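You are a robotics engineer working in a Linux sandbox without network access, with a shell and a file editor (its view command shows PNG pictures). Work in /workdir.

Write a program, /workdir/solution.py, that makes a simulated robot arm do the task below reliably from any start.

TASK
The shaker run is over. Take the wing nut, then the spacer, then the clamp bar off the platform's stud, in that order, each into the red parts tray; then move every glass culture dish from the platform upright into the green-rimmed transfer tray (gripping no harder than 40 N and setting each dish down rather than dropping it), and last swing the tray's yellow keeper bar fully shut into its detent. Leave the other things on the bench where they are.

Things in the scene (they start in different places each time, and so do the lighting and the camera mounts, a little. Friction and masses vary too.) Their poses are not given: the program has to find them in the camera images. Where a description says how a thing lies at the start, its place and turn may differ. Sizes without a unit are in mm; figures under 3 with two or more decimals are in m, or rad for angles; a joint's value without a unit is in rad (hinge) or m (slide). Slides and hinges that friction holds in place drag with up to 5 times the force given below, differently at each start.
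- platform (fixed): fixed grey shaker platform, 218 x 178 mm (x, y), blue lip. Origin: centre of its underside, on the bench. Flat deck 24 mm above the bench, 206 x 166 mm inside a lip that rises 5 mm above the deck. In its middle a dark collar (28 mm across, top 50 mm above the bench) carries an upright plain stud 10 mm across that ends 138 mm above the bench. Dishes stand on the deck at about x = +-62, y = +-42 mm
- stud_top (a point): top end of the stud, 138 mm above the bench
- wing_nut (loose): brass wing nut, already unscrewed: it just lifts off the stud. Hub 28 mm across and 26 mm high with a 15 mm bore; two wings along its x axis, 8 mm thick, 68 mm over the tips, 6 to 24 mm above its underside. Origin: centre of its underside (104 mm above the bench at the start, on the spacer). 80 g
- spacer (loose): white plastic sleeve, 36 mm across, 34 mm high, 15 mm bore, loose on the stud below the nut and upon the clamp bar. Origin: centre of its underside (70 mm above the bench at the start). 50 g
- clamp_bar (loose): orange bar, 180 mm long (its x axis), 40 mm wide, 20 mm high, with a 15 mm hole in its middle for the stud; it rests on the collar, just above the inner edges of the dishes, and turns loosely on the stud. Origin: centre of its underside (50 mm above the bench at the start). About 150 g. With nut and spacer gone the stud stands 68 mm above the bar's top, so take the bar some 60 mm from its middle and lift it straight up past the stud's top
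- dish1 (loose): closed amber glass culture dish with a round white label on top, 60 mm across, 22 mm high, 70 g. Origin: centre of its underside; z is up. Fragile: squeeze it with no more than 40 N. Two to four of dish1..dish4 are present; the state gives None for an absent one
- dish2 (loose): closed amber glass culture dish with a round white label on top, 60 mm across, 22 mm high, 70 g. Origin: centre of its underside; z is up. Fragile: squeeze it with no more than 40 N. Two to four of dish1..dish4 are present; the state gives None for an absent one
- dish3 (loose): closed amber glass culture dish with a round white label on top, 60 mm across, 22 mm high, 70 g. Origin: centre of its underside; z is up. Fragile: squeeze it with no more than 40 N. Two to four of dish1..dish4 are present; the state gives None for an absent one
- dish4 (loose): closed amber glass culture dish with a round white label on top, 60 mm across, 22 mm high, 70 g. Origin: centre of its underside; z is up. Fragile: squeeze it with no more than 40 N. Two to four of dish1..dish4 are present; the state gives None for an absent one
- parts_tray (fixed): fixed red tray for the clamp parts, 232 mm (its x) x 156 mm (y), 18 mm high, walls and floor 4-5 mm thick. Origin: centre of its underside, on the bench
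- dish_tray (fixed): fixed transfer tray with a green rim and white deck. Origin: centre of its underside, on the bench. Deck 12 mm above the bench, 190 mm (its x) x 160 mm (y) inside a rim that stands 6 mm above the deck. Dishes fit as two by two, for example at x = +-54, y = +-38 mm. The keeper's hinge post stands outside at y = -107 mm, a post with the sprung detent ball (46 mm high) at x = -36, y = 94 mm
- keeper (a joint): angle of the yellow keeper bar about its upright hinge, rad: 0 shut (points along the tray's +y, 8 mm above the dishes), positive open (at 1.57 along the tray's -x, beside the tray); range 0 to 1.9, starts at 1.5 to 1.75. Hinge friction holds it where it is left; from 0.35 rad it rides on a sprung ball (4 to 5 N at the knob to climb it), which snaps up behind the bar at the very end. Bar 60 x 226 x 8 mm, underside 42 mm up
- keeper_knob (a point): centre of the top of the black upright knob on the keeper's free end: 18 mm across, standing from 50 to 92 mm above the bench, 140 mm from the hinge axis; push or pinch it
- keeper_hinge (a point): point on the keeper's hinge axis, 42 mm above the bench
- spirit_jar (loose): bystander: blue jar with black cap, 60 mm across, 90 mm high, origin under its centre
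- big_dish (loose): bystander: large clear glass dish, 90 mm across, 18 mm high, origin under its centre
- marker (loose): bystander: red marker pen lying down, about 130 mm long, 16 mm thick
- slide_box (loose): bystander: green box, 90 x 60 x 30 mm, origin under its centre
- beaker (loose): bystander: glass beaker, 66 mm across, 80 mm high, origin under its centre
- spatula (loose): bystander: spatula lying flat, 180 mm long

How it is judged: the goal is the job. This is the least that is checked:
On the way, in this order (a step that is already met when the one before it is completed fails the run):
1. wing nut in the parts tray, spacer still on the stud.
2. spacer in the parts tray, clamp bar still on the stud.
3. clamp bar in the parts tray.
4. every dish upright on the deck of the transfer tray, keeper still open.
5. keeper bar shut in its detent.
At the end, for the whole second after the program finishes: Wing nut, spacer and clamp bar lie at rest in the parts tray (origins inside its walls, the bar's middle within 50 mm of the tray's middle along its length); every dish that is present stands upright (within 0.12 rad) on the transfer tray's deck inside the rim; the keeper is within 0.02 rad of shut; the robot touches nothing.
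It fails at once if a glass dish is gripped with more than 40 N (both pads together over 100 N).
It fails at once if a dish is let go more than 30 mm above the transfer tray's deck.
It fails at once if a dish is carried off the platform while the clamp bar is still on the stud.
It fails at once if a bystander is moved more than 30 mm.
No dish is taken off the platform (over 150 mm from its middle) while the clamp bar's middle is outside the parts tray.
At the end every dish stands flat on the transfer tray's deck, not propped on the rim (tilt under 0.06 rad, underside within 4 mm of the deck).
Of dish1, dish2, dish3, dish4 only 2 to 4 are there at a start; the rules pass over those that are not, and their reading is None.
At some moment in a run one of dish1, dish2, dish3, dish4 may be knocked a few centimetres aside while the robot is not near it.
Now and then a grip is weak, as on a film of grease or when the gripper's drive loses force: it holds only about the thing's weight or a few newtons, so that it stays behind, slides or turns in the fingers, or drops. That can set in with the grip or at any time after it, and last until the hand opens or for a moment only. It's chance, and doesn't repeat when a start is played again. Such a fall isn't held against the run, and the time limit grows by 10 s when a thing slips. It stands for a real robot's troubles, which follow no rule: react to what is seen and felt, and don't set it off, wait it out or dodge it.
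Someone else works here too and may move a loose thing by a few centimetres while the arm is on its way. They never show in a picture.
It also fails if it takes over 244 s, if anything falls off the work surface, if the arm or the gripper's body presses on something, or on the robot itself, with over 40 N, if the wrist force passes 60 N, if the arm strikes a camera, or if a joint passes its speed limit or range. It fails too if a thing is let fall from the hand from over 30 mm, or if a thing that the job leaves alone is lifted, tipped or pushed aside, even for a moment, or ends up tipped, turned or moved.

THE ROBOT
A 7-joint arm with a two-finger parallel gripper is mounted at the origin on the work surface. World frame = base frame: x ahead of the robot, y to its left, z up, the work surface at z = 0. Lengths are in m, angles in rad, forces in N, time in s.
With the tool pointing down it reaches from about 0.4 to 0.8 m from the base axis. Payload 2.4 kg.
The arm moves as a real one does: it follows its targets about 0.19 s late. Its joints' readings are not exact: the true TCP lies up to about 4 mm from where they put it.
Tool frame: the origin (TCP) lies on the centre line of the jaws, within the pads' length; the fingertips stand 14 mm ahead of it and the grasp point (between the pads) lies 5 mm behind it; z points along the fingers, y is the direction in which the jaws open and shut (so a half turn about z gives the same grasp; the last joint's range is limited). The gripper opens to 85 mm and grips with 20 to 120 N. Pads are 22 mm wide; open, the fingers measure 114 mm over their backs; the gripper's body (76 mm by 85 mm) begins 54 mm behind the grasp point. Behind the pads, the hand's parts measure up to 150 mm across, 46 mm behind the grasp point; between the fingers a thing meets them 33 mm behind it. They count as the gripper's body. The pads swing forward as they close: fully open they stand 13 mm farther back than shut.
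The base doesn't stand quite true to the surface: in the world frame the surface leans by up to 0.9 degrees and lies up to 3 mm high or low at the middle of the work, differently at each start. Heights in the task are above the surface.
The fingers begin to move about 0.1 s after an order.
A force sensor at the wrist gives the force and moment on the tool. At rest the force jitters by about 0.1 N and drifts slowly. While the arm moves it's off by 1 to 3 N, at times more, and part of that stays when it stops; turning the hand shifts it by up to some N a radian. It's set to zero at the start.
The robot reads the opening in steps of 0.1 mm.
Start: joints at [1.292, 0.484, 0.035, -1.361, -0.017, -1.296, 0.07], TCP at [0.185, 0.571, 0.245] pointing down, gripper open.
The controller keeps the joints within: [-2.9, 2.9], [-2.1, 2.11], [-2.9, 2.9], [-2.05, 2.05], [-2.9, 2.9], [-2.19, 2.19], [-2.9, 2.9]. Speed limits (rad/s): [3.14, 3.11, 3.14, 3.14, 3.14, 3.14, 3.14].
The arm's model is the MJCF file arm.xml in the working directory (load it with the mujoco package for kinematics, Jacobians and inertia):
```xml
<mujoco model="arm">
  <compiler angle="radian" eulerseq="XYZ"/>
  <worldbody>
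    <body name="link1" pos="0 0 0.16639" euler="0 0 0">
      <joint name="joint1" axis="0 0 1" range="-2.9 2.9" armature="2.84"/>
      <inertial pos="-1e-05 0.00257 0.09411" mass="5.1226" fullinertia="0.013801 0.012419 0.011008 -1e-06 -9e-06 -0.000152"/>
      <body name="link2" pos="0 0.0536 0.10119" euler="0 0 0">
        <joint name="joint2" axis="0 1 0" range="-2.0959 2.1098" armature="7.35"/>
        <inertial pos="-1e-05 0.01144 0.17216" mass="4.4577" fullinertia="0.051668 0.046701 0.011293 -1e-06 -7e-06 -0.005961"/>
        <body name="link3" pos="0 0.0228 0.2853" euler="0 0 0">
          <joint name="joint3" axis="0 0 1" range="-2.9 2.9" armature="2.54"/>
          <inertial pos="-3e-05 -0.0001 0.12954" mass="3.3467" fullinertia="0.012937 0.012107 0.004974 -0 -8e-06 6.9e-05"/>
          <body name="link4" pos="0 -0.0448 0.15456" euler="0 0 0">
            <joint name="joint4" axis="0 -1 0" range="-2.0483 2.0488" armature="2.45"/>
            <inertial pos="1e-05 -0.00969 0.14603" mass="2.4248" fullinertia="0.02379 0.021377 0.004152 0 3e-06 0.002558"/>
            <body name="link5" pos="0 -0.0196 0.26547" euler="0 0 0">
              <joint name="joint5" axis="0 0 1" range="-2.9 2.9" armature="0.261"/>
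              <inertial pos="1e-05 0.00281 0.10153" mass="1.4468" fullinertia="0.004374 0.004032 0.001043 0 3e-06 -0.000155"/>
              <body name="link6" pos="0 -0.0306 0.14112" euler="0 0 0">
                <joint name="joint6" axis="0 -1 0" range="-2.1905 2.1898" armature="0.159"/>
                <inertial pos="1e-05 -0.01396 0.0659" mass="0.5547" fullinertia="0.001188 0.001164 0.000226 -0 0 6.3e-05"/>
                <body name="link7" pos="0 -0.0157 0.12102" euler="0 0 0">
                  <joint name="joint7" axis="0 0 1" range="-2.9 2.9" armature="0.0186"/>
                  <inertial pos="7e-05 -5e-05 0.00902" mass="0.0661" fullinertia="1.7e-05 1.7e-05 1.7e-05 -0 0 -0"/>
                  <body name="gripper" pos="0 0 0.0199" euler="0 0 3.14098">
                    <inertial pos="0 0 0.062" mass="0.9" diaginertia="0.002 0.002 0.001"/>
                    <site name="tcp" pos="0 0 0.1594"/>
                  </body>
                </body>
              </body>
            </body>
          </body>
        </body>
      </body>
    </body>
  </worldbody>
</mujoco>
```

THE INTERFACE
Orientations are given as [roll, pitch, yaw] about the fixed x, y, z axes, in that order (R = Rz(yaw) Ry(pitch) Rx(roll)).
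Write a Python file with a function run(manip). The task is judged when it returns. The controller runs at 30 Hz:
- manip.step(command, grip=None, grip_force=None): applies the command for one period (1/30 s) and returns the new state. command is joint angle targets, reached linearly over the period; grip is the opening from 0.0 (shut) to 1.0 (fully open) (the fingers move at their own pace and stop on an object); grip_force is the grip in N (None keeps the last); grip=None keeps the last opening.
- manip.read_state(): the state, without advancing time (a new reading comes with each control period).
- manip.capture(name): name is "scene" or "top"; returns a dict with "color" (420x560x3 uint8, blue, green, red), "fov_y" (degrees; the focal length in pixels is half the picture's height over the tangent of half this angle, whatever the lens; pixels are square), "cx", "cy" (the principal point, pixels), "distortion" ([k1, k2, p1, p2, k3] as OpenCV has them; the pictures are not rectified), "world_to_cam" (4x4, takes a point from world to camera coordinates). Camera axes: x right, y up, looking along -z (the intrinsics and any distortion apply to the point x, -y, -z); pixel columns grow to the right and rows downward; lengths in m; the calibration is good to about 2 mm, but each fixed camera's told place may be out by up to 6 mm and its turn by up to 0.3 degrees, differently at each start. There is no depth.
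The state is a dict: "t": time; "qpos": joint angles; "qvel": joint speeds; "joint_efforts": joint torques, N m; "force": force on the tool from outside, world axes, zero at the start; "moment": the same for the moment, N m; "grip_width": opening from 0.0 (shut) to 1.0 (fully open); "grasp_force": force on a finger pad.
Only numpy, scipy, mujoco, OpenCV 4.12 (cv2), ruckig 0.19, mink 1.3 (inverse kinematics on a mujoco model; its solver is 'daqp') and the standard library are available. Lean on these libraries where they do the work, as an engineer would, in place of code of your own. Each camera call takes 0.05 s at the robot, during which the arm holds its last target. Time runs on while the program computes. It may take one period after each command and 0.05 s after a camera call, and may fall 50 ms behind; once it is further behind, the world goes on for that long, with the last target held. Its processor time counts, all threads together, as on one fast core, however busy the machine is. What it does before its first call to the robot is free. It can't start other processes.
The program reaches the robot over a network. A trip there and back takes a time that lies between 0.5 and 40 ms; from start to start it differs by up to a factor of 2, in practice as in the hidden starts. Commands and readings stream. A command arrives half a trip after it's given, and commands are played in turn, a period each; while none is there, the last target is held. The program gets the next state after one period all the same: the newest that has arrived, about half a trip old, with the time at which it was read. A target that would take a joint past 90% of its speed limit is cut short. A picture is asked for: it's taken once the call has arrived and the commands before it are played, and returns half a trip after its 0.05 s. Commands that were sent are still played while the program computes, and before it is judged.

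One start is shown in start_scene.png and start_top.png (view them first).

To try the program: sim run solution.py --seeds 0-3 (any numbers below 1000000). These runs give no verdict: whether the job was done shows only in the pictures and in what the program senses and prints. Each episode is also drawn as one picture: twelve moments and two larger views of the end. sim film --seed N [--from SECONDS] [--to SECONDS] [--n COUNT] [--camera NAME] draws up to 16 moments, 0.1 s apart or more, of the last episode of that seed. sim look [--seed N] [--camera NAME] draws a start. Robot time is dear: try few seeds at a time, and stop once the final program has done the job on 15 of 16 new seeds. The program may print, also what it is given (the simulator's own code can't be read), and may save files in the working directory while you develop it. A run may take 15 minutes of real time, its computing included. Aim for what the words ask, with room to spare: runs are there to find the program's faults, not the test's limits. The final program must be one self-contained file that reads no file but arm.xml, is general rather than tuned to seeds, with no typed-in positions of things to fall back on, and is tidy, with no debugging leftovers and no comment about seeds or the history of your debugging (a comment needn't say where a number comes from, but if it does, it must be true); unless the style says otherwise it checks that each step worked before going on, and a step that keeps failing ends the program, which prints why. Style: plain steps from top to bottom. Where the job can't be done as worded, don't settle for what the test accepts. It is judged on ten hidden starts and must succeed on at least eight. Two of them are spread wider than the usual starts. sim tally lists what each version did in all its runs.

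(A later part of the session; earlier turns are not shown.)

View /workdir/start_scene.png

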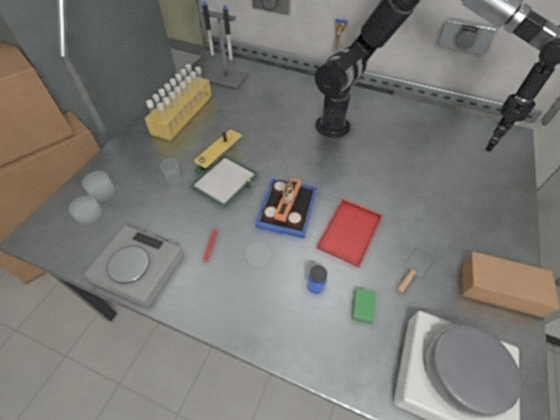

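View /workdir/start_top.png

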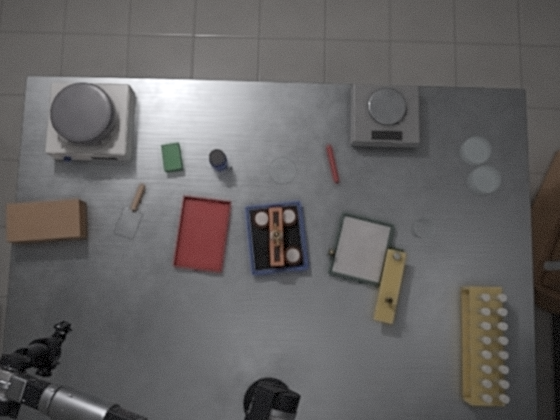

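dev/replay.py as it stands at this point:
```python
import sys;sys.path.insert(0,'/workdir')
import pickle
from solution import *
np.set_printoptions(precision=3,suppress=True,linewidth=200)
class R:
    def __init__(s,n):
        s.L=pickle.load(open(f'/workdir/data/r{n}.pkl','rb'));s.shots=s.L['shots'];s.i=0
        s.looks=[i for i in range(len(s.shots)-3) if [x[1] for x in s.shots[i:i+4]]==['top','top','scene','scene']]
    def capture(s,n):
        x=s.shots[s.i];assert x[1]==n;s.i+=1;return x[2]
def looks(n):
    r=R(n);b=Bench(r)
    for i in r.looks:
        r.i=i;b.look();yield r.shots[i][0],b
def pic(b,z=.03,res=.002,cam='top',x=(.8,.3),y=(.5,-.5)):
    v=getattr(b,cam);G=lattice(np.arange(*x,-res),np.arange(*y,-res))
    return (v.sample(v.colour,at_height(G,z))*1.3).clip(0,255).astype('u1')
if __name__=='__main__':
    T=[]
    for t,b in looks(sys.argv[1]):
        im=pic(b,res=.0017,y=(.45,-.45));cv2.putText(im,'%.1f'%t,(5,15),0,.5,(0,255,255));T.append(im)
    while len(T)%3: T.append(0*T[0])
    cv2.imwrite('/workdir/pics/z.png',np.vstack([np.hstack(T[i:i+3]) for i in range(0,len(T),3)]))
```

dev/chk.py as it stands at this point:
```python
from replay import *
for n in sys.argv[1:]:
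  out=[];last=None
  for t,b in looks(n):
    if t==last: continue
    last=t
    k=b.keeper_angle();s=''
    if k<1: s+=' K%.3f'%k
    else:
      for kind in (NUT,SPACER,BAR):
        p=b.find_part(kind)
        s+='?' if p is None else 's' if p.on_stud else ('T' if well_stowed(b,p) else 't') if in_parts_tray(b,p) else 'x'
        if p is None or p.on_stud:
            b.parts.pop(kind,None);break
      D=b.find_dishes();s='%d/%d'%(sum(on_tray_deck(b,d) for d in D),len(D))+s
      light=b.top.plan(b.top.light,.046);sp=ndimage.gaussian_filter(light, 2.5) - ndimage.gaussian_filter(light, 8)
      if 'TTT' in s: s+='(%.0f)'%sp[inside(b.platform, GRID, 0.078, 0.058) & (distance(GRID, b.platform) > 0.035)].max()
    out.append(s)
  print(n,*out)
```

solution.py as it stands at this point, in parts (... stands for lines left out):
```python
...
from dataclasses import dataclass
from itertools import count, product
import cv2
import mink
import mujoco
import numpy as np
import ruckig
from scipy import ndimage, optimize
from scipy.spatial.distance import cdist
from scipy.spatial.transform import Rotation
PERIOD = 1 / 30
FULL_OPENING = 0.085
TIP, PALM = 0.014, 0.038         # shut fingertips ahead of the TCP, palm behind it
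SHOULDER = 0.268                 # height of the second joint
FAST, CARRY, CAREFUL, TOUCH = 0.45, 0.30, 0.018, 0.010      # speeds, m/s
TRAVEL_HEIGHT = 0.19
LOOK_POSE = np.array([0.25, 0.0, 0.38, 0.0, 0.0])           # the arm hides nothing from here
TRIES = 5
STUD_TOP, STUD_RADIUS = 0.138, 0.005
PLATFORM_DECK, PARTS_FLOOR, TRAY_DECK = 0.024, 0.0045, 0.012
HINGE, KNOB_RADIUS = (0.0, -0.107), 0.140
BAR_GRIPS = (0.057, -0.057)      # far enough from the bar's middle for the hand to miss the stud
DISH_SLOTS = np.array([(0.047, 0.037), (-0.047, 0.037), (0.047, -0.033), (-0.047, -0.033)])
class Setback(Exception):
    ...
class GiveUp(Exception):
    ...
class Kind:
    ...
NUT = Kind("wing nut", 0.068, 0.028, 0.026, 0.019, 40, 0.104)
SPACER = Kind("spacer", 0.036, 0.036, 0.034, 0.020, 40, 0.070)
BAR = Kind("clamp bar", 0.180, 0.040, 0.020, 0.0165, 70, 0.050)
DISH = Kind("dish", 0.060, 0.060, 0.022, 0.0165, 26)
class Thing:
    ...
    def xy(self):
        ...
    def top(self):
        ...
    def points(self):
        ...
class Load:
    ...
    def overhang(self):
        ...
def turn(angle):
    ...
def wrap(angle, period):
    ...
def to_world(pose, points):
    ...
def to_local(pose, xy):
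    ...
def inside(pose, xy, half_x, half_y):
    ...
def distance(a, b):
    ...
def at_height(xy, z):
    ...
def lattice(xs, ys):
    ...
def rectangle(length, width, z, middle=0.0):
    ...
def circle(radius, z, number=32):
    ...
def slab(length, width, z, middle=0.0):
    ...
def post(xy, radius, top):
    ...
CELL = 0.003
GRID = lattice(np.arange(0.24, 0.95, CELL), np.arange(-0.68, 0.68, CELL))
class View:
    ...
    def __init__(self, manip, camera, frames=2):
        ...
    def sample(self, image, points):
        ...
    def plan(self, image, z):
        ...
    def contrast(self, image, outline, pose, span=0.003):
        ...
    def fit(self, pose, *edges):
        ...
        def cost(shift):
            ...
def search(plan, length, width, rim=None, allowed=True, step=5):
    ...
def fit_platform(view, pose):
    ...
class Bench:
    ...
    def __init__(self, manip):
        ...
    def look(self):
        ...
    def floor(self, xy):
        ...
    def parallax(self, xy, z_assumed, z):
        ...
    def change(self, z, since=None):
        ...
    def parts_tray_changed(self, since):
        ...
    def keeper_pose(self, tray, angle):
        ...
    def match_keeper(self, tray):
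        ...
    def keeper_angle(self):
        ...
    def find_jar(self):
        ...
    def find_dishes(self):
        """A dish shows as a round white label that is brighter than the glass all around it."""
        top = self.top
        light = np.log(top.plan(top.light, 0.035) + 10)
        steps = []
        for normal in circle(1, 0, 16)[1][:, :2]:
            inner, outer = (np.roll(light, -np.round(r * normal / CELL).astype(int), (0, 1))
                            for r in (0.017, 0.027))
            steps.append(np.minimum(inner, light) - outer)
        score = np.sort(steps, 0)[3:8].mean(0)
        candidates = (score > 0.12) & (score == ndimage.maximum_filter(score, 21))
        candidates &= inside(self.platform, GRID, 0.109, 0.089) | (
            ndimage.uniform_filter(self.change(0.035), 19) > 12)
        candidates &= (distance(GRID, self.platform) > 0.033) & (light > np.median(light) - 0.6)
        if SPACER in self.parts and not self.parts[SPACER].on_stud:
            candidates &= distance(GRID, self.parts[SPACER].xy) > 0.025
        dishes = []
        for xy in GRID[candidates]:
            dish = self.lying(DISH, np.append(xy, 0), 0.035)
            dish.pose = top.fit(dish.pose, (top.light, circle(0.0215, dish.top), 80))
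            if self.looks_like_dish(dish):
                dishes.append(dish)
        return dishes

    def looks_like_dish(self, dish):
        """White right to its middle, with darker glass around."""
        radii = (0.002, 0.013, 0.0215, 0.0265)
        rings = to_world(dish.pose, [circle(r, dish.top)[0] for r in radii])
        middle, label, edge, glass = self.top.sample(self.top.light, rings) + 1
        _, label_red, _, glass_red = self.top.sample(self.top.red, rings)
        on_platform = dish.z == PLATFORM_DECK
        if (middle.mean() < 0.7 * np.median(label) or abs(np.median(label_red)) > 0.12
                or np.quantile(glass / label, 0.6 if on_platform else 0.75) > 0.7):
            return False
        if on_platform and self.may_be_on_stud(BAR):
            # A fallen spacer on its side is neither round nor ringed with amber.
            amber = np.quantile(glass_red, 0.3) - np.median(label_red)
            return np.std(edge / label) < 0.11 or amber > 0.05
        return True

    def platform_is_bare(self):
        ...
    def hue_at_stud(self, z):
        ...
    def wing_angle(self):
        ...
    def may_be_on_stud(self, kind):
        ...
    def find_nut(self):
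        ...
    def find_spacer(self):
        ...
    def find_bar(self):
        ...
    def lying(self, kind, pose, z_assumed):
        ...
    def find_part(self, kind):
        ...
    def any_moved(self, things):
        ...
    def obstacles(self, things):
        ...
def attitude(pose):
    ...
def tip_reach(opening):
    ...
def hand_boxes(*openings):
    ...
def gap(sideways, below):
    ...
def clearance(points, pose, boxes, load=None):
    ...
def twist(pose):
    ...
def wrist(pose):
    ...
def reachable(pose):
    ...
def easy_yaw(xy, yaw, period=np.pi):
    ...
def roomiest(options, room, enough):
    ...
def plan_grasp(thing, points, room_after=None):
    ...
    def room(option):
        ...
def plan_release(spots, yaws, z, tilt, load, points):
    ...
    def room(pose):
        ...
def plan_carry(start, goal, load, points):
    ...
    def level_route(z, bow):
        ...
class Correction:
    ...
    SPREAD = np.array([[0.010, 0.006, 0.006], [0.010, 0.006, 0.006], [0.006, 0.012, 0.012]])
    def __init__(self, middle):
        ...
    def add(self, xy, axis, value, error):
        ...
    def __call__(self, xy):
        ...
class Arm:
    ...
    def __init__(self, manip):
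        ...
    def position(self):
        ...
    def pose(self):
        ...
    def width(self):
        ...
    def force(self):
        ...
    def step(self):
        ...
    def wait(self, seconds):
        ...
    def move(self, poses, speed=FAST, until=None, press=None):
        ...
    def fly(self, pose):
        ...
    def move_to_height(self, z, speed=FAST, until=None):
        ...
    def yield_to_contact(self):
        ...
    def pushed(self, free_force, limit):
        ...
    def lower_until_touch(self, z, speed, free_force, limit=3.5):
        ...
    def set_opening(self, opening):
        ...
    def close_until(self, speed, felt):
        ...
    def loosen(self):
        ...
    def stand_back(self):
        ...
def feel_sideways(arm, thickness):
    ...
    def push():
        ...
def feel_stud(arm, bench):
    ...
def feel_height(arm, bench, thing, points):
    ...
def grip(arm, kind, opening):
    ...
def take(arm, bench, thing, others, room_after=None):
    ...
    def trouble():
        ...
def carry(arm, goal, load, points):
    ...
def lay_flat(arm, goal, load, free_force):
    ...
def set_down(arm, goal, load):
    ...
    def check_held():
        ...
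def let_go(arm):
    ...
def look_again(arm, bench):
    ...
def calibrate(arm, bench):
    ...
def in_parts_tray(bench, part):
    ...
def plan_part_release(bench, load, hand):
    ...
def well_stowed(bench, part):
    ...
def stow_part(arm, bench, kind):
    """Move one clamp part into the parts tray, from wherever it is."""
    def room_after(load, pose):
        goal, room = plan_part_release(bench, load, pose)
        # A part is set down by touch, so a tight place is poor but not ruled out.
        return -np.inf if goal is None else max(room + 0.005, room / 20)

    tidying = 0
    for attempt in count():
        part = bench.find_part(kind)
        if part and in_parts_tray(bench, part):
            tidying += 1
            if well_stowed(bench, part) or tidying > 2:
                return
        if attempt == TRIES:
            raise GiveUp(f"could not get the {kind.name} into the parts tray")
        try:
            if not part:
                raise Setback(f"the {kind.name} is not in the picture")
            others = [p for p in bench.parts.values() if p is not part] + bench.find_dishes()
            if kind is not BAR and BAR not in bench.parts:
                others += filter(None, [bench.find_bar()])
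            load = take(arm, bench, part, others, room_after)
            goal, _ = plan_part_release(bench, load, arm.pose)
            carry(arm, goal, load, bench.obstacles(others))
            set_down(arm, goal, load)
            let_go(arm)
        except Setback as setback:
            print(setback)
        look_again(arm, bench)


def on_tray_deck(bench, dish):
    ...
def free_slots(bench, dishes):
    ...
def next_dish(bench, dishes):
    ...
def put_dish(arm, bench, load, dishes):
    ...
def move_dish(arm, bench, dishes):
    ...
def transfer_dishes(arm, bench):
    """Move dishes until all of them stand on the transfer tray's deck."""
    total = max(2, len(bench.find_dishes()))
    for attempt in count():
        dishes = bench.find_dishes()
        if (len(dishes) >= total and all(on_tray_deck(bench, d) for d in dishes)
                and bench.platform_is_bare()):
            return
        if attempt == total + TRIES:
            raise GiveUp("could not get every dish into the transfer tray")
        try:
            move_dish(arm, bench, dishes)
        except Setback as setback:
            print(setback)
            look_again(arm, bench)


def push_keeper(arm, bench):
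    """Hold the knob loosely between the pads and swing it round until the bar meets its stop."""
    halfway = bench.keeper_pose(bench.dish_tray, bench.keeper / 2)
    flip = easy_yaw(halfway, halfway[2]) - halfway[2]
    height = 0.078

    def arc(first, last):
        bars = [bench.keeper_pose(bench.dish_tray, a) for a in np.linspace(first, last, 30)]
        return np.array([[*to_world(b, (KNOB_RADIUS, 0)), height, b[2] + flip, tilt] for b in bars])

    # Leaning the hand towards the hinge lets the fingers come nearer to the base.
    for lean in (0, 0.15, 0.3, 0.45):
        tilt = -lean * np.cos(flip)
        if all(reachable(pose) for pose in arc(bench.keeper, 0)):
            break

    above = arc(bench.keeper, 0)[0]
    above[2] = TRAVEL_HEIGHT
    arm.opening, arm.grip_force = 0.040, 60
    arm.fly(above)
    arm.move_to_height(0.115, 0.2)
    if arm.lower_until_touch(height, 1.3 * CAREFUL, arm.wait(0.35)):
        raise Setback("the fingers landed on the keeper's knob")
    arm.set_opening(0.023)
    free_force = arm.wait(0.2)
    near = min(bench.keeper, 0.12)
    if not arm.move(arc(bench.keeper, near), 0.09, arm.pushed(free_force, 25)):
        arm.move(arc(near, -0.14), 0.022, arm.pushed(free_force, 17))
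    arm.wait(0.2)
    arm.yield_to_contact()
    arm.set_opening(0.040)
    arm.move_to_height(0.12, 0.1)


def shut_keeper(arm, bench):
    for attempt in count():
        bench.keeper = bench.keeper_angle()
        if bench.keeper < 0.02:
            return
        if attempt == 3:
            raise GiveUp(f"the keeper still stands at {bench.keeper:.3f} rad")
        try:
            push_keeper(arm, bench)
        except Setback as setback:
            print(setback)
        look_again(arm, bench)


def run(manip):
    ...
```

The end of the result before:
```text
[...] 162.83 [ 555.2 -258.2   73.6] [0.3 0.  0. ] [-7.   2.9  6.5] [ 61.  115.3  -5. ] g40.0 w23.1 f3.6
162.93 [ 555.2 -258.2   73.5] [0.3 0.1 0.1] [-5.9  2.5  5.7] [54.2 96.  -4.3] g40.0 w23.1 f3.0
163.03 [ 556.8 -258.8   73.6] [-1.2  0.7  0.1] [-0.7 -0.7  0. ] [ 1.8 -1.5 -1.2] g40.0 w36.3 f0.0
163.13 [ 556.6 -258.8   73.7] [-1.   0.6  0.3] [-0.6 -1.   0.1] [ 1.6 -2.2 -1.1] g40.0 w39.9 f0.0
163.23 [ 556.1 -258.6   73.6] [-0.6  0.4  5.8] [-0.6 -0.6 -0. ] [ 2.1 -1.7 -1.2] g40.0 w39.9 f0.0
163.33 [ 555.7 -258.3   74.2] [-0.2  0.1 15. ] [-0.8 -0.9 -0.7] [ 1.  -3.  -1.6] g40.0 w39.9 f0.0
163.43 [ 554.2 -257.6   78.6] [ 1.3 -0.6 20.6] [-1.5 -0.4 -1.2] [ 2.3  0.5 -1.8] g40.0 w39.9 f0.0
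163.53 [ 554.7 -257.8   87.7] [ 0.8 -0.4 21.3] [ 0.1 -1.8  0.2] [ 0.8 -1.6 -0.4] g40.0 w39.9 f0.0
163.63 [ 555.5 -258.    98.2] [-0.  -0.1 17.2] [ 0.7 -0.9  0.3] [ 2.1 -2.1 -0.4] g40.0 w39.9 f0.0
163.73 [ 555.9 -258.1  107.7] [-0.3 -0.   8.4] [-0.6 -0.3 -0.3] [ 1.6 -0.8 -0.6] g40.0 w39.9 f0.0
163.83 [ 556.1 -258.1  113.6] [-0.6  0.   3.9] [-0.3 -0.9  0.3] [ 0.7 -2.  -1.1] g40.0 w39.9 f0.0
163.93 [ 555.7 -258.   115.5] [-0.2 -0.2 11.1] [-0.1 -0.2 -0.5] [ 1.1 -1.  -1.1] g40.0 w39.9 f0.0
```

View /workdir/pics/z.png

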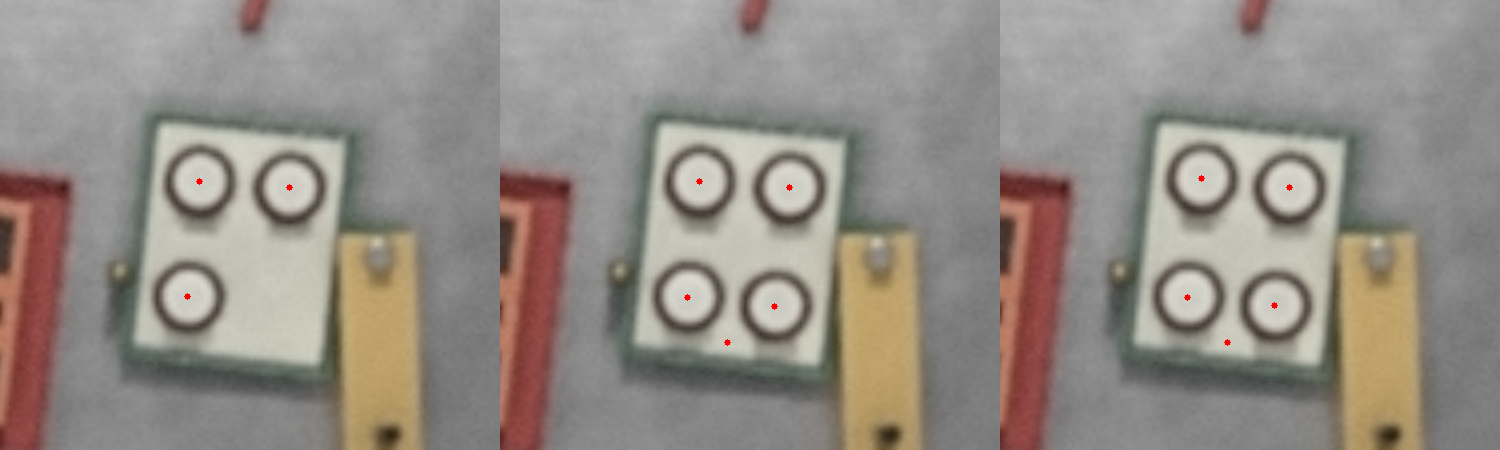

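```bash
cd /workdir/dev && ls -la ../data | head -50; cat > t2.py <<'E'
from replay import *
import glob
rows=[]
orig=Bench.looks_like_dish
def f(self,dish):
    r=orig(self,dish)
    radii=(0.002,0.013,0.0215,0.0265,0.017)
    rings=to_world(dish.pose,[circle(x,dish.top)[0] for x in radii])
    middle,label,edge,glass,l2=self.top.sample(self.top.light,rings)+1
    _,lr,_,gr,_=self.top.sample(self.top.red,rings)
    if dish.z!=PLATFORM_DECK: rows.append((cur,T[0],r,*to_local(self.dish_tray,dish.xy),np.quantile(glass/label,.75),np.quantile(glass/label,.9),np.std(edge/label),np.std(label)/label.mean(),np.quantile(l2,.1)/np.median(label),np.quantile(gr,.3)-np.median(lr),np.median(gr)-np.median(lr)))
    return r
Bench.looks_like_dish=f
T=[0]
for p in sorted(glob.glob('../data/r*.pkl')):
    cur=p[9:-4]
    try:
        for t,b in looks(cur):
            T[0]=t
            if b.keeper_angle()>1: b.find_dishes()
    except Exception as e: print(cur,repr(e))
pickle.dump(rows,open('t2.pkl','wb'))
A=np.array([r[2:] for r in rows],float)
slot=(np.abs(A[:,None,1:3]-DISH_SLOTS).max(-1).min(1)<.008)
print('cols: g75 g90 edgestd labelstd l2 amber30 amber50')
print('true',slot.sum(),A[slot,0].sum());print(np.quantile(A[slot,3:],[0,.02,.5,.98,1],axis=0))
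for r,s in zip(rows,slot):
    if not s and r[5]<0.85: print(r[0],'%.0f'%r[1],r[2],np.round(r[3:],3))
E
python t2.py
```

```text
total 1167372
drwxr-xr-x 2 agent agent     4096 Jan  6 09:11 .
drwxr-xr-x 5 agent agent     4096 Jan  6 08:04 ..
-rw-r--r-- 1 agent agent   337483 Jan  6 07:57 e1.pkl
-rw-r--r-- 1 agent agent     2322 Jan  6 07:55 poses.pkl
-rw-r--r-- 1 agent agent 11723021 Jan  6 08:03 r226233.pkl
-rw-r--r-- 1 agent agent 23384995 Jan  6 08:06 r227644.pkl
-rw-r--r-- 1 agent agent 26783235 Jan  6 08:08 r229223.pkl
-rw-r--r-- 1 agent agent 25908746 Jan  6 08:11 r230800.pkl
-rw-r--r-- 1 agent agent 26772144 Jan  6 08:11 r230850.pkl
-rw-r--r-- 1 agent agent 26812508 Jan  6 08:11 r230925.pkl
-rw-r--r-- 1 agent agent 48081656 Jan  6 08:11 r231104.pkl
-rw-r--r-- 1 agent agent 25936498 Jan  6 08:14 r232554.pkl
-rw-r--r-- 1 agent agent 47957805 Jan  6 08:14 r232758.pkl
-rw-r--r-- 1 agent agent 36367054 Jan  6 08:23 r238091.pkl
-rw-r--r-- 1 agent agent 21162410 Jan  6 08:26 r239822.pkl
-rw-r--r-- 1 agent agent 17014921 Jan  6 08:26 r239864.pkl
-rw-r--r-- 1 agent agent 27577855 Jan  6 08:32 r243758.pkl
-rw-r--r-- 1 agent agent 41235488 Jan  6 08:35 r245013.pkl
-rw-r--r-- 1 agent agent 38124434 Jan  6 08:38 r246950.pkl
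-rw-r--r-- 1 agent agent 24565833 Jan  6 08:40 r248151.pkl
-rw-r--r-- 1 agent agent 36318467 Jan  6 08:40 r248479.pkl
-rw-r--r-- 1 agent agent 33581512 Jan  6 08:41 r248618.pkl
-rw-r--r-- 1 agent agent 48646097 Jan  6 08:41 r248682.pkl
-rw-r--r-- 1 agent agent 18565195 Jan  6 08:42 r249245.pkl
-rw-r--r-- 1 agent agent 24571413 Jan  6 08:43 r249926.pkl
-rw-r--r-- 1 agent agent 29077214 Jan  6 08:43 r249999.pkl
-rw-r--r-- 1 agent agent 24623650 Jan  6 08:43 r250049.pkl
-rw-r--r-- 1 agent agent 33551488 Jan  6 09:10 r266207.pkl
-rw-r--r-- 1 agent agent 52908546 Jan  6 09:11 r266803.pkl
-rw-r--r-- 1 agent agent  8471753 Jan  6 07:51 s0.pkl
-rw-r--r-- 1 agent agent  8471753 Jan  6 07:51 s1.pkl
-rw-r--r-- 1 agent agent  8471753 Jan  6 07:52 s10.pkl
-rw-r--r-- 1 agent agent  8471753 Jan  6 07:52 s11.pkl
-rw-r--r-- 1 agent agent  8471753 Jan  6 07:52 s12.pkl
-rw-r--r-- 1 agent agent  8471753 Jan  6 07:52 s13.pkl
-rw-r--r-- 1 agent agent  8471753 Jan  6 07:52 s14.pkl
-rw-r--r-- 1 agent agent  8471753 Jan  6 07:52 s15.pkl
-rw-r--r-- 1 agent agent  8471753 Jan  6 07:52 s16.pkl
-rw-r--r-- 1 agent agent  8471753 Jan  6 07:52 s17.pkl
-rw-r--r-- 1 agent agent  8471753 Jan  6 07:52 s18.pkl
-rw-r--r-- 1 agent agent  8471753 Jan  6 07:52 s19.pkl
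-rw-r--r-- 1 agent agent  8471753 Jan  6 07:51 s2.pkl
-rw-r--r-- 1 agent agent  8471753 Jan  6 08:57 s20.pkl
-rw-r--r-- 1 agent agent  8471753 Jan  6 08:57 s21.pkl
-rw-r--r-- 1 agent agent  8471753 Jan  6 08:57 s22.pkl
-rw-r--r-- 1 agent agent  8471753 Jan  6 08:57 s23.pkl
-rw-r--r-- 1 agent agent  8471753 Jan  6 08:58 s24.pkl
-rw-r--r-- 1 agent agent  8471753 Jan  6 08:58 s25.pkl
-rw-r--r-- 1 agent agent  8471753 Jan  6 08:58 s26.pkl
cols: g75 g90 edgestd labelstd l2 amber30 amber50
true 210 210.0
[[0.425 0.447 0.012 0.005 0.886 0.019 0.022]
 [0.445 0.463 0.013 0.006 0.898 0.027 0.033]
 [0.5   0.523 0.03  0.01  0.915 0.049 0.054]
 [0.595 0.614 0.057 0.018 0.94  0.064 0.067]
 [0.603 0.638 0.065 0.026 0.945 0.066 0.069]]
226233 8 True [-0.266 -0.096  0.594  0.898  0.281  0.097  0.694  0.002  0.006]
226233 8 True [-0.264 -0.042  0.652  0.87   0.184  0.077  0.786 -0.002 -0.001]
226233 8 False [-0.238  0.025  0.782  0.836  0.209  0.22   0.709 -0.005  0.   ]
226233 19 True [-0.266 -0.096  0.588  0.906  0.298  0.1    0.684  0.001  0.002]
226233 19 True [-0.263 -0.042  0.601  0.882  0.175  0.081  0.812 -0.004 -0.001]
226233 19 False [-0.239  0.025  0.77   0.855  0.222  0.218  0.697 -0.005  0.001]
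226233 29 True [-0.266 -0.096  0.583  0.908  0.292  0.092  0.683  0.002  0.004]
226233 29 True [-0.264 -0.042  0.646  0.879  0.18   0.079  0.815 -0.003  0.   ]
226233 29 False [-0.238  0.025  0.785  0.852  0.213  0.222  0.69  -0.004  0.002]
227644 53 False [0.072 0.277 0.45  0.461 0.089 0.025 0.835 0.567 0.576]
227644 53 False [0.071 0.277 0.451 0.467 0.082 0.028 0.822 0.556 0.564]
227644 53 False [0.071 0.277 0.449 0.464 0.074 0.027 0.824 0.545 0.561]
227644 53 False [0.072 0.277 0.449 0.466 0.077 0.029 0.831 0.552 0.564]
227644 53 False [0.072 0.277 0.45  0.47  0.079 0.028 0.836 0.554 0.566]
227644 53 False [0.072 0.277 0.45  0.471 0.086 0.027 0.836 0.562 0.569]
229223 53 False [0.072 0.277 0.45  0.461 0.089 0.025 0.834 0.567 0.578]
229223 70 False [0.072 0.277 0.459 0.476 0.085 0.029 0.832 0.563 0.582]
229223 87 False [0.071 0.277 0.455 0.471 0.071 0.027 0.829 0.551 0.559]
229223 103 False [0.071 0.277 0.448 0.464 0.078 0.026 0.827 0.552 0.56 ]
229223 120 False [0.072 0.277 0.45  0.468 0.086 0.025 0.828 0.563 0.567]
230800 61 False [-0.02   0.502  0.486  0.496  0.047  0.009  0.812  0.485  0.495]
230800 77 False [-0.019  0.502  0.488  0.493  0.046  0.009  0.818  0.488  0.499]
230800 93 False [-0.02   0.502  0.486  0.497  0.047  0.009  0.821  0.487  0.493]
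230800 109 False [-0.02   0.502  0.483  0.496  0.052  0.009  0.813  0.486  0.494]
230850 52 False [0.004 0.259 0.461 0.475 0.025 0.046 0.796 0.526 0.529]
230850 68 False [0.004 0.259 0.461 0.474 0.034 0.048 0.782 0.52  0.529]
230850 84 False [0.004 0.259 0.45  0.469 0.035 0.039 0.795 0.527 0.531]
230850 101 False [0.004 0.259 0.458 0.477 0.037 0.038 0.803 0.525 0.531]
230850 119 False [0.004 0.259 0.453 0.478 0.045 0.037 0.781 0.524 0.528]
230850 119 False [ 0.078  0.005  0.763  0.93   0.122  0.137  0.601 -0.042  0.011]
230925 54 False [-0.021  0.281  0.413  0.43   0.052  0.016  0.823  0.527  0.535]
230925 70 False [-0.021  0.281  0.412  0.423  0.055  0.013  0.839  0.529  0.536]
230925 86 False [-0.022  0.281  0.411  0.436  0.054  0.018  0.809  0.524  0.535]
230925 104 False [-0.021  0.281  0.41   0.431  0.055  0.015  0.83   0.54   0.548]
230925 121 False [-0.021  0.281  0.411  0.428  0.052  0.016  0.823  0.537  0.542]
231104 54 False [-0.075  0.706  0.484  0.51   0.07   0.009  0.844  0.547  0.56 ]
231104 71 False [-0.075  0.706  0.495  0.51   0.071  0.007  0.832  0.548  0.57 ]
231104 87 False [-0.075  0.706  0.493  0.517  0.074  0.009  0.826  0.543  0.569]
231104 103 False [-0.075  0.705  0.49   0.515  0.075  0.01   0.826  0.543  0.569]
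231104 120 False [-0.075  0.705  0.497  0.52   0.071  0.01   0.832  0.542  0.561]
231104 136 False [-0.075  0.706  0.49   0.524  0.07   0.009  0.842  0.543  0.561]
231104 136 False [-0.075  0.706  0.493  0.514  0.071  0.009  0.832  0.541  0.562]
231104 136 False [-0.075  0.706  0.494  0.519  0.066  0.01   0.83   0.549  0.562]
231104 147 False [-0.078  0.004  0.818  0.929  0.183  0.053  0.678 -0.047  0.028]
231104 147 False [-0.075  0.706  0.484  0.523  0.077  0.01   0.826  0.536  0.56 ]
231104 147 False [-0.075  0.706  0.486  0.517  0.07   0.01   0.841  0.538  0.554]
231104 147 False [-0.075  0.706  0.487  0.511  0.073  0.01   0.823  0.54   0.558]
231104 147 False [-0.075  0.706  0.494  0.516  0.074  0.01   0.842  0.534  0.548]
231104 147 False [-0.075  0.706  0.494  0.516  0.075  0.009  0.842  0.539  0.558]
232554 61 False [-0.169  0.575  0.468  0.475  0.056  0.017  0.809  0.498  0.522]
232554 78 False [-0.169  0.575  0.469  0.481  0.046  0.014  0.804  0.506  0.522]
232554 94 False [-0.169  0.575  0.466  0.472  0.048  0.015  0.819  0.501  0.521]
232554 110 False [-0.169  0.575  0.468  0.471  0.046  0.015  0.802  0.501  0.525]
232758 53 False [0.249 0.263 0.463 0.471 0.039 0.017 0.841 0.432 0.439]
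232758 70 False [0.249 0.263 0.464 0.475 0.037 0.015 0.84  0.423 0.434]
232758 81 False [0.249 0.263 0.462 0.482 0.035 0.023 0.848 0.422 0.435]
232758 89 False [0.249 0.263 0.458 0.465 0.037 0.02  0.853 0.426 0.434]
232758 105 False [0.25  0.263 0.464 0.475 0.04  0.026 0.849 0.426 0.436]
232758 121 False [0.249 0.263 0.459 0.47  0.04  0.022 0.854 0.424 0.432]
232758 138 False [0.25  0.263 0.461 0.484 0.036 0.023 0.852 0.427 0.434]
232758 138 False [0.25  0.263 0.46  0.477 0.037 0.021 0.838 0.426 0.434]
232758 138 False [0.25  0.263 0.461 0.471 0.034 0.021 0.849 0.427 0.432]
232758 138 False [ 0.078  0.002  0.845  0.934  0.128  0.091  0.661 -0.014  0.019]
232758 138 False [0.25  0.263 0.467 0.473 0.039 0.021 0.849 0.424 0.431]
232758 138 False [0.25  0.263 0.465 0.476 0.04  0.022 0.847 0.426 0.431]
232758 138 False [0.25  0.263 0.468 0.473 0.037 0.021 0.843 0.427 0.435]
232758 138 False [ 0.079  0.003  0.84   0.94   0.13   0.091  0.664 -0.015  0.016]
232758 138 False [0.25  0.263 0.466 0.478 0.038 0.021 0.843 0.425 0.436]
238091 72 True [-0.123  0.51   0.493  0.526  0.101  0.086  0.699  0.392  0.461]
238091 90 True [-0.171  0.575  0.491  0.543  0.111  0.115  0.617  0.431  0.478]
238091 102 True [-0.171  0.575  0.492  0.534  0.105  0.116  0.63   0.437  0.47 ]
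238091 115 True [-0.076  0.126  0.345  0.361  0.035  0.01   0.929  0.064  0.069]
238091 115 True [-0.171  0.575  0.489  0.543  0.107  0.115  0.631  0.43   0.469]
238091 132 True [-0.171  0.575  0.492  0.528  0.107  0.109  0.658  0.433  0.467]
238091 148 True [-0.171  0.575  0.494  0.537  0.108  0.113  0.627  0.444  0.467]
239864 51 False [-0.091  0.317  0.546  0.571  0.038  0.033  0.811  0.015  0.017]
239864 68 False [0.005 0.265 0.442 0.465 0.044 0.05  0.745 0.512 0.523]
239864 90 False [0.006 0.265 0.454 0.47  0.048 0.052 0.759 0.503 0.519]
243758 75 False [0.005 0.264 0.448 0.462 0.05  0.039 0.778 0.496 0.522]
243758 96 False [-0.014  0.199  0.805  0.882  0.089  0.118  0.768  0.133  0.171]
243758 96 False [0.005 0.263 0.44  0.444 0.046 0.035 0.774 0.495 0.518]
243758 97 False [-0.014  0.198  0.811  0.892  0.09   0.123  0.781  0.131  0.168]
243758 97 False [0.005 0.264 0.436 0.441 0.048 0.037 0.786 0.492 0.522]
243758 98 False [-0.014  0.199  0.839  0.882  0.102  0.126  0.762  0.131  0.169]
243758 98 False [0.005 0.264 0.433 0.438 0.048 0.038 0.775 0.491 0.511]
243758 98 False [-0.014  0.199  0.817  0.878  0.103  0.126  0.759  0.139  0.174]
243758 98 False [0.005 0.264 0.431 0.441 0.046 0.04  0.778 0.495 0.516]
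243758 99 False [-0.015  0.198  0.82   0.897  0.088  0.127  0.776  0.132  0.166]
243758 99 False [0.005 0.264 0.428 0.439 0.044 0.04  0.78  0.496 0.517]
245013 76 True [-0.019  0.289  0.425  0.485  0.132  0.111  0.676  0.427  0.449]
245013 98 True [-0.019  0.289  0.431  0.486  0.133  0.112  0.671  0.424  0.451]
245013 123 True [-0.019  0.289  0.427  0.477  0.132  0.112  0.663  0.431  0.463]
245013 137 True [-0.108  0.368  0.381  0.39   0.038  0.007  0.933  0.064  0.067]
245013 137 True [-0.019  0.289  0.427  0.493  0.13   0.112  0.673  0.427  0.467]
245013 154 True [-0.019  0.288  0.437  0.499  0.129  0.118  0.663  0.418  0.475]
245013 171 True [-0.019  0.289  0.431  0.476  0.133  0.115  0.681  0.415  0.459]
245013 189 True [-0.019  0.289  0.423  0.48   0.144  0.109  0.683  0.43   0.467]
246950 54 False [0.006 0.265 0.444 0.46  0.049 0.052 0.755 0.512 0.527]
246950 88 False [0.006 0.265 0.46  0.47  0.053 0.044 0.777 0.507 0.526]
246950 101 True [-0.014  0.175  0.376  0.404  0.025  0.01   0.946  0.305  0.325]
246950 101 False [0.006 0.265 0.451 0.461 0.048 0.056 0.786 0.506 0.522]
246950 122 False [0.006 0.265 0.452 0.479 0.044 0.042 0.788 0.501 0.519]
246950 135 True [-0.073  0.113  0.398  0.418  0.058  0.004  0.897  0.06   0.088]
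246950 135 False [0.006 0.265 0.453 0.461 0.045 0.055 0.782 0.502 0.524]
246950 151 False [0.006 0.265 0.445 0.477 0.04  0.044 0.799 0.511 0.519]
246950 170 False [0.006 0.265 0.457 0.474 0.052 0.043 0.771 0.51  0.52 ]
246950 170 False [ 0.071  0.002  0.843  0.961  0.158  0.021  0.822 -0.029  0.011]
248151 58 False [-0.159  0.701  0.442  0.452  0.035  0.016  0.813  0.506  0.55 ]
248151 80 False [-0.159  0.701  0.429  0.46   0.037  0.015  0.82   0.501  0.544]
248151 97 False [-0.159  0.701  0.446  0.461  0.036  0.016  0.824  0.505  0.541]
248151 113 False [-0.159  0.701  0.443  0.456  0.041  0.016  0.812  0.499  0.544]
248479 55 False [0.042 0.311 0.503 0.518 0.087 0.011 0.805 0.421 0.434]
248479 77 False [0.042 0.311 0.5   0.514 0.088 0.01  0.812 0.419 0.43 ]
248479 111 False [0.041 0.311 0.494 0.507 0.089 0.011 0.792 0.429 0.434]
248479 129 False [0.041 0.311 0.5   0.513 0.089 0.01  0.79  0.426 0.436]
248479 137 False [0.042 0.311 0.503 0.517 0.09  0.011 0.819 0.42  0.433]
248479 145 False [0.041 0.311 0.499 0.512 0.082 0.011 0.814 0.428 0.438]
248618 80 False [-0.071  0.261  0.482  0.499  0.061  0.016  0.825  0.372  0.387]
248618 97 False [-0.071  0.261  0.482  0.488  0.058  0.017  0.816  0.373  0.388]
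248618 132 False [-0.071  0.261  0.486  0.491  0.065  0.018  0.801  0.374  0.388]
248618 150 False [-0.071  0.261  0.484  0.488  0.06   0.017  0.817  0.371  0.389]
248682 56 False [-0.028  0.651  0.432  0.441  0.069  0.016  0.828  0.471  0.523]
248682 78 False [-0.028  0.651  0.433  0.443  0.06   0.017  0.839  0.486  0.519]
248682 95 False [-0.028  0.651  0.432  0.449  0.068  0.017  0.826  0.489  0.523]
248682 112 False [-0.028  0.651  0.432  0.437  0.07   0.015  0.827  0.476  0.52 ]
248682 129 False [-0.028  0.65   0.422  0.445  0.059  0.015  0.836  0.488  0.523]
248682 146 False [-0.028  0.651  0.435  0.441  0.066  0.018  0.832  0.487  0.518]
248682 155 False [-0.028  0.651  0.43   0.448  0.061  0.018  0.834  0.482  0.523]
248682 163 False [-0.028  0.651  0.433  0.449  0.067  0.016  0.829  0.488  0.521]
248682 171 False [-0.028  0.651  0.429  0.443  0.074  0.016  0.829  0.481  0.522]
248682 178 False [-0.028  0.65   0.437  0.446  0.063  0.02   0.827  0.484  0.523]
248682 186 False [-0.028  0.651  0.43   0.442  0.074  0.015  0.827  0.484  0.528]
249245 76 False [0.133 0.288 0.46  0.465 0.08  0.018 0.832 0.492 0.507]
249245 93 False [0.133 0.288 0.462 0.468 0.091 0.017 0.819 0.489 0.507]
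249926 56 False [0.07  0.521 0.495 0.508 0.073 0.013 0.803 0.364 0.383]
249926 78 False [0.07  0.521 0.499 0.509 0.069 0.012 0.83  0.363 0.379]
249926 96 False [0.07  0.521 0.499 0.513 0.07  0.015 0.815 0.361 0.381]
249926 114 False [0.07  0.52  0.496 0.515 0.072 0.014 0.818 0.362 0.386]
250049 58 False [-0.012  0.326  0.41   0.439  0.062  0.013  0.808  0.445  0.473]
250049 83 False [-0.012  0.326  0.411  0.422  0.062  0.012  0.812  0.443  0.475]
250049 100 False [-0.013  0.326  0.41   0.433  0.059  0.013  0.806  0.449  0.467]
250049 118 False [-0.013  0.326  0.413  0.428  0.062  0.013  0.798  0.45   0.474]
266207 56 False [-0.033  0.295  0.492  0.505  0.094  0.017  0.803  0.551  0.563]
266207 78 False [-0.033  0.295  0.489  0.5    0.085  0.018  0.813  0.553  0.56 ]
266207 96 False [-0.033  0.295  0.487  0.497  0.087  0.017  0.809  0.543  0.559]
266207 112 False [-0.033  0.295  0.491  0.507  0.082  0.018  0.817  0.548  0.559]
266207 130 False [-0.033  0.295  0.488  0.495  0.087  0.017  0.814  0.55   0.561]
266207 147 False [-0.033  0.295  0.483  0.498  0.089  0.018  0.81   0.545  0.558]
266803 57 False [-0.014  0.262  0.441  0.454  0.053  0.014  0.805  0.505  0.521]
266803 82 False [-0.014  0.262  0.434  0.453  0.049  0.011  0.812  0.515  0.523]
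266803 99 False [-0.014  0.262  0.435  0.453  0.05   0.012  0.797  0.495  0.52 ]
266803 115 False [-0.015  0.262  0.44   0.45   0.054  0.013  0.808  0.509  0.524]
266803 134 False [-0.014  0.262  0.439  0.448  0.046  0.014  0.814  0.515  0.525]
266803 151 True [-0.081  0.002  0.656  0.749  0.134  0.151  0.576 -0.049  0.019]
266803 151 False [-0.014  0.262  0.437  0.447  0.049  0.013  0.805  0.508  0.522]
266803 167 False [-0.086 -0.062  0.833  0.893  0.145  0.248  0.653  0.023  0.035]
266803 167 True [-0.081  0.002  0.635  0.738  0.134  0.154  0.575 -0.051  0.016]
266803 167 False [-0.014  0.262  0.437  0.452  0.051  0.013  0.797  0.505  0.519]
266803 184 False [-0.086 -0.062  0.848  0.868  0.143  0.249  0.649  0.024  0.027]
266803 184 True [-0.082  0.001  0.673  0.746  0.132  0.159  0.583 -0.048  0.016]
266803 184 False [-0.015  0.262  0.442  0.451  0.05   0.012  0.817  0.504  0.519]
266803 200 False [-0.086 -0.061  0.839  0.876  0.149  0.246  0.634  0.022  0.032]
266803 200 True [-0.081  0.002  0.648  0.747  0.136  0.153  0.573 -0.048  0.014]
266803 200 False [-0.014  0.262  0.438  0.45   0.053  0.011  0.799  0.501  0.519]
266803 217 True [-0.082  0.001  0.647  0.752  0.128  0.16   0.565 -0.045  0.016]
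266803 217 False [-0.014  0.262  0.436  0.444  0.047  0.012  0.81   0.509  0.517]
266803 234 True [-0.082  0.001  0.644  0.748  0.134  0.159  0.582 -0.046  0.013]
266803 234 False [-0.015  0.262  0.436  0.447  0.057  0.011  0.796  0.506  0.515]
```

```bash
cd /workdir && cat dev/ed.py && python - <<'E'
exec(open('dev/ed.py').read())
rep('''        for xy in GRID[candidates]:
            dish = self.lying(DISH, np.append(xy, 0), 0.035)
            dish.pose = top.fit(dish.pose, (top.light, circle(0.0215, dish.top), 80))
            if self.looks_like_dish(dish):
                dishes.append(dish)
''','''        for xy in GRID[candidates][np.argsort(-score[candidates])]:
            dish = self.lying(DISH, np.append(xy, 0), 0.035)
            dish.pose = top.fit(dish.pose, (top.light, circle(0.0215, dish.top), 80))
            if self.looks_like_dish(dish) and all(distance(dish.xy, d.xy) > 0.052 for d in dishes):
                dishes.append(dish)
''')
rep('''            return np.std(edge / label) < 0.11 or amber > 0.05
        return True
''','''            return np.std(edge / label) < 0.11 or amber > 0.05
        # A patch of white deck between dishes is neither round nor evenly white.
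        return on_platform or np.std(edge / label) < 0.095 or label.std() < 0.05 * label.mean()
''')
rep('''    """Hold the knob loosely between the pads and swing it round until the bar meets its stop."""
''','''    """Swing the knob round, held loosely between the pads. Returns True if the stop was felt."""
''')
rep('''    if not arm.move(arc(bench.keeper, near), 0.09, arm.pushed(free_force, 25)):
        arm.move(arc(near, -0.14), 0.022, arm.pushed(free_force, 17))
''','''    at_stop = (arm.move(arc(bench.keeper, near), 0.09, arm.pushed(free_force, 25))
               or arm.move(arc(near, -0.14), 0.022, arm.pushed(free_force, 17)))
''')
rep('''    arm.move_to_height(0.12, 0.1)

''','''    arm.move_to_height(0.12, 0.1)
    return at_stop

''')
rep('''    for attempt in count():
        bench.keeper = bench.keeper_angle()
        if bench.keeper < 0.02:
            return
''','''    """The picture gives the angle to about 0.02 rad only, so the stop must be felt as well."""
    at_stop = False
    for attempt in count():
        bench.keeper = bench.keeper_angle()
        if at_stop and bench.keeper < 0.035:
            return
''')
rep('''            push_keeper(arm, bench)
''','''            at_stop = push_keeper(arm, bench)
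''')
save()
E
cd dev; python chk.py $(ls ../data/r*.pkl | sed 's/.*\/r//;s/.pkl//')
```

```text
s=open('/workdir/solution.py').read()
def between(a,b,new):
    global s
    i=s.index(a); j=s.index(b,i) if b else len(s); s=s[:i]+new+s[j:]
def rep(a,b):
    global s
    assert s.count(a)==1,(s.count(a),a)
    s=s.replace(a,b)
def save(): open('/workdir/solution.py','w').write(s)
226233 0/1s 0/3s 0/3s 0/3s
227644 0/3s 0/3Ts 0/3TTs
229223 0/3s 0/3Ts 0/3TTs 0/3TTT(73) 1/3TTT(73) 2/3TTT(69) 3/3TTT(3)  K0.005
230800 0/2s 0/1Ts 0/1Ts 0/1TTs 0/2TTT(80) 1/2TTT(80) 2/2TTT(2)  K-0.005
230850 0/3s 0/3Ts 0/3TTs 0/3TTT(77) 1/3TTT(78) 2/3TTT(77) 3/3TTT(1)  K-0.008
230925 0/3s 0/3Ts 0/3TTs 0/3TTT(72) 1/3TTT(68) 2/3TTT(68) 3/3TTT(4)  K0.002
231104 0/4s 0/3Ts 0/3TTs 0/4TTT(80) 1/4TTT(80) 2/4TTT(81) 3/4TTT(81) 4/4TTT(-0) 4/4TTT(-0)
232554 0/2s 0/2Ts 0/2Ts 0/1TTs 0/2TTT(71) 1/2TTT(71) 2/2TTT(1)  K-0.003
232758 0/3s 0/3Ts 0/3TTs 0/3TTT(66) 0/3TTT(66) 0/3TTT(66) 1/3TTT(67) 2/3TTT(66) 3/3TTT(0)
238091 0/2s 0/2xs 0/1Ts 0/1Tts 0/1tTs 0/2TTT(70) 0/2TTT(67) 1/2TTT(67) 2/2TTT(1)  K-0.005
239822 0/3s 0/3Ts 0/3Txs 0/3Txs 0/3Txs 0/3Txs 0/3Txs
239864 0/3s 0/3Ts 0/3Txs 0/3TTs 0/3TT?
243758 0/3s 0/3Ts 0/3Txs 0/3TTs 0/3TT? 0/3TT? 0/3TT? 0/3TT? 0/3TT?
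245013 0/3s 0/3Ts 0/3Txs 0/3TTs 0/3TTx 0/3TTT(70) 0/3TTT(67) 1/3TTT(67) 2/3TTT(67) 3/3TTT(4)  K0.003
246950 0/3s 0/3Ts 0/3TTs 0/3TTT(78) 0/2TTT(77) 1/3TTT(78) 1/3TTT(77) 2/3TTT(77) 3/3TTT(1)  K-0.009
248151 0/2s 0/2Ts 0/2TTs 0/2TTT(76) 1/2TTT(77) 2/2TTT(0)  K0.000
248479 0/4s 0/4Ts 0/4TTs 0/4TTT(73) 1/4TTT(71) 2/4TTT(70) 3/4TTT(66) 3/4TTT(66) 3/4TTT(66)  K-0.000
248618 0/4s 0/3Ts 0/3TTs 0/4TTT(61) 1/4TTT(61) 2/4TTT(62) 3/4TTT(60) 4/4TTT(0)  K-0.000
248682 0/4s 0/4Ts 0/4TTs 0/4TTT(72) 1/4TTT(72) 2/4TTT(71) 3/4TTT(71) 4/4TTT(-0) 4/4TTT(-0) 4/4TTT(-0) 4/4TTT(-0) 4/4TTT(-0) 4/4TTT(-0)
249245 0/3s 0/3Ts 0/3TTs 0/3TTT(68) 1/3TTT(68)
249926 0/2s 0/2Ts 0/2TTs 0/2TTT(71) 1/2TTT(70) 2/2TTT(-0)  K0.008
249999 0/3s 0/3Ts 0/3TTs 0/3TTT(78) 1/3TTT(73) 2/3TTT(69) 3/3TTT(5)  K0.008
250049 0/2s 0/2Ts 0/2TTs 0/2TTT(75) 1/2TTT(73) 2/2TTT(0)  K0.012
266207 0/4s 0/4Ts 0/4TTs 0/4TTT(71) 1/4TTT(71) 2/4TTT(71) 3/4TTT(72) 4/4TTT(1)  K0.018
266803 0/4s 0/4Ts 0/4TTs 0/4TTT(74) 1/4TTT(75) 2/4TTT(73) 3/4TTT(73) 4/4TTT(2) 4/4TTT(2) 4/4TTT(2) 4/4TTT(2) 4/4TTT(2) 4/4TTT(2)
```

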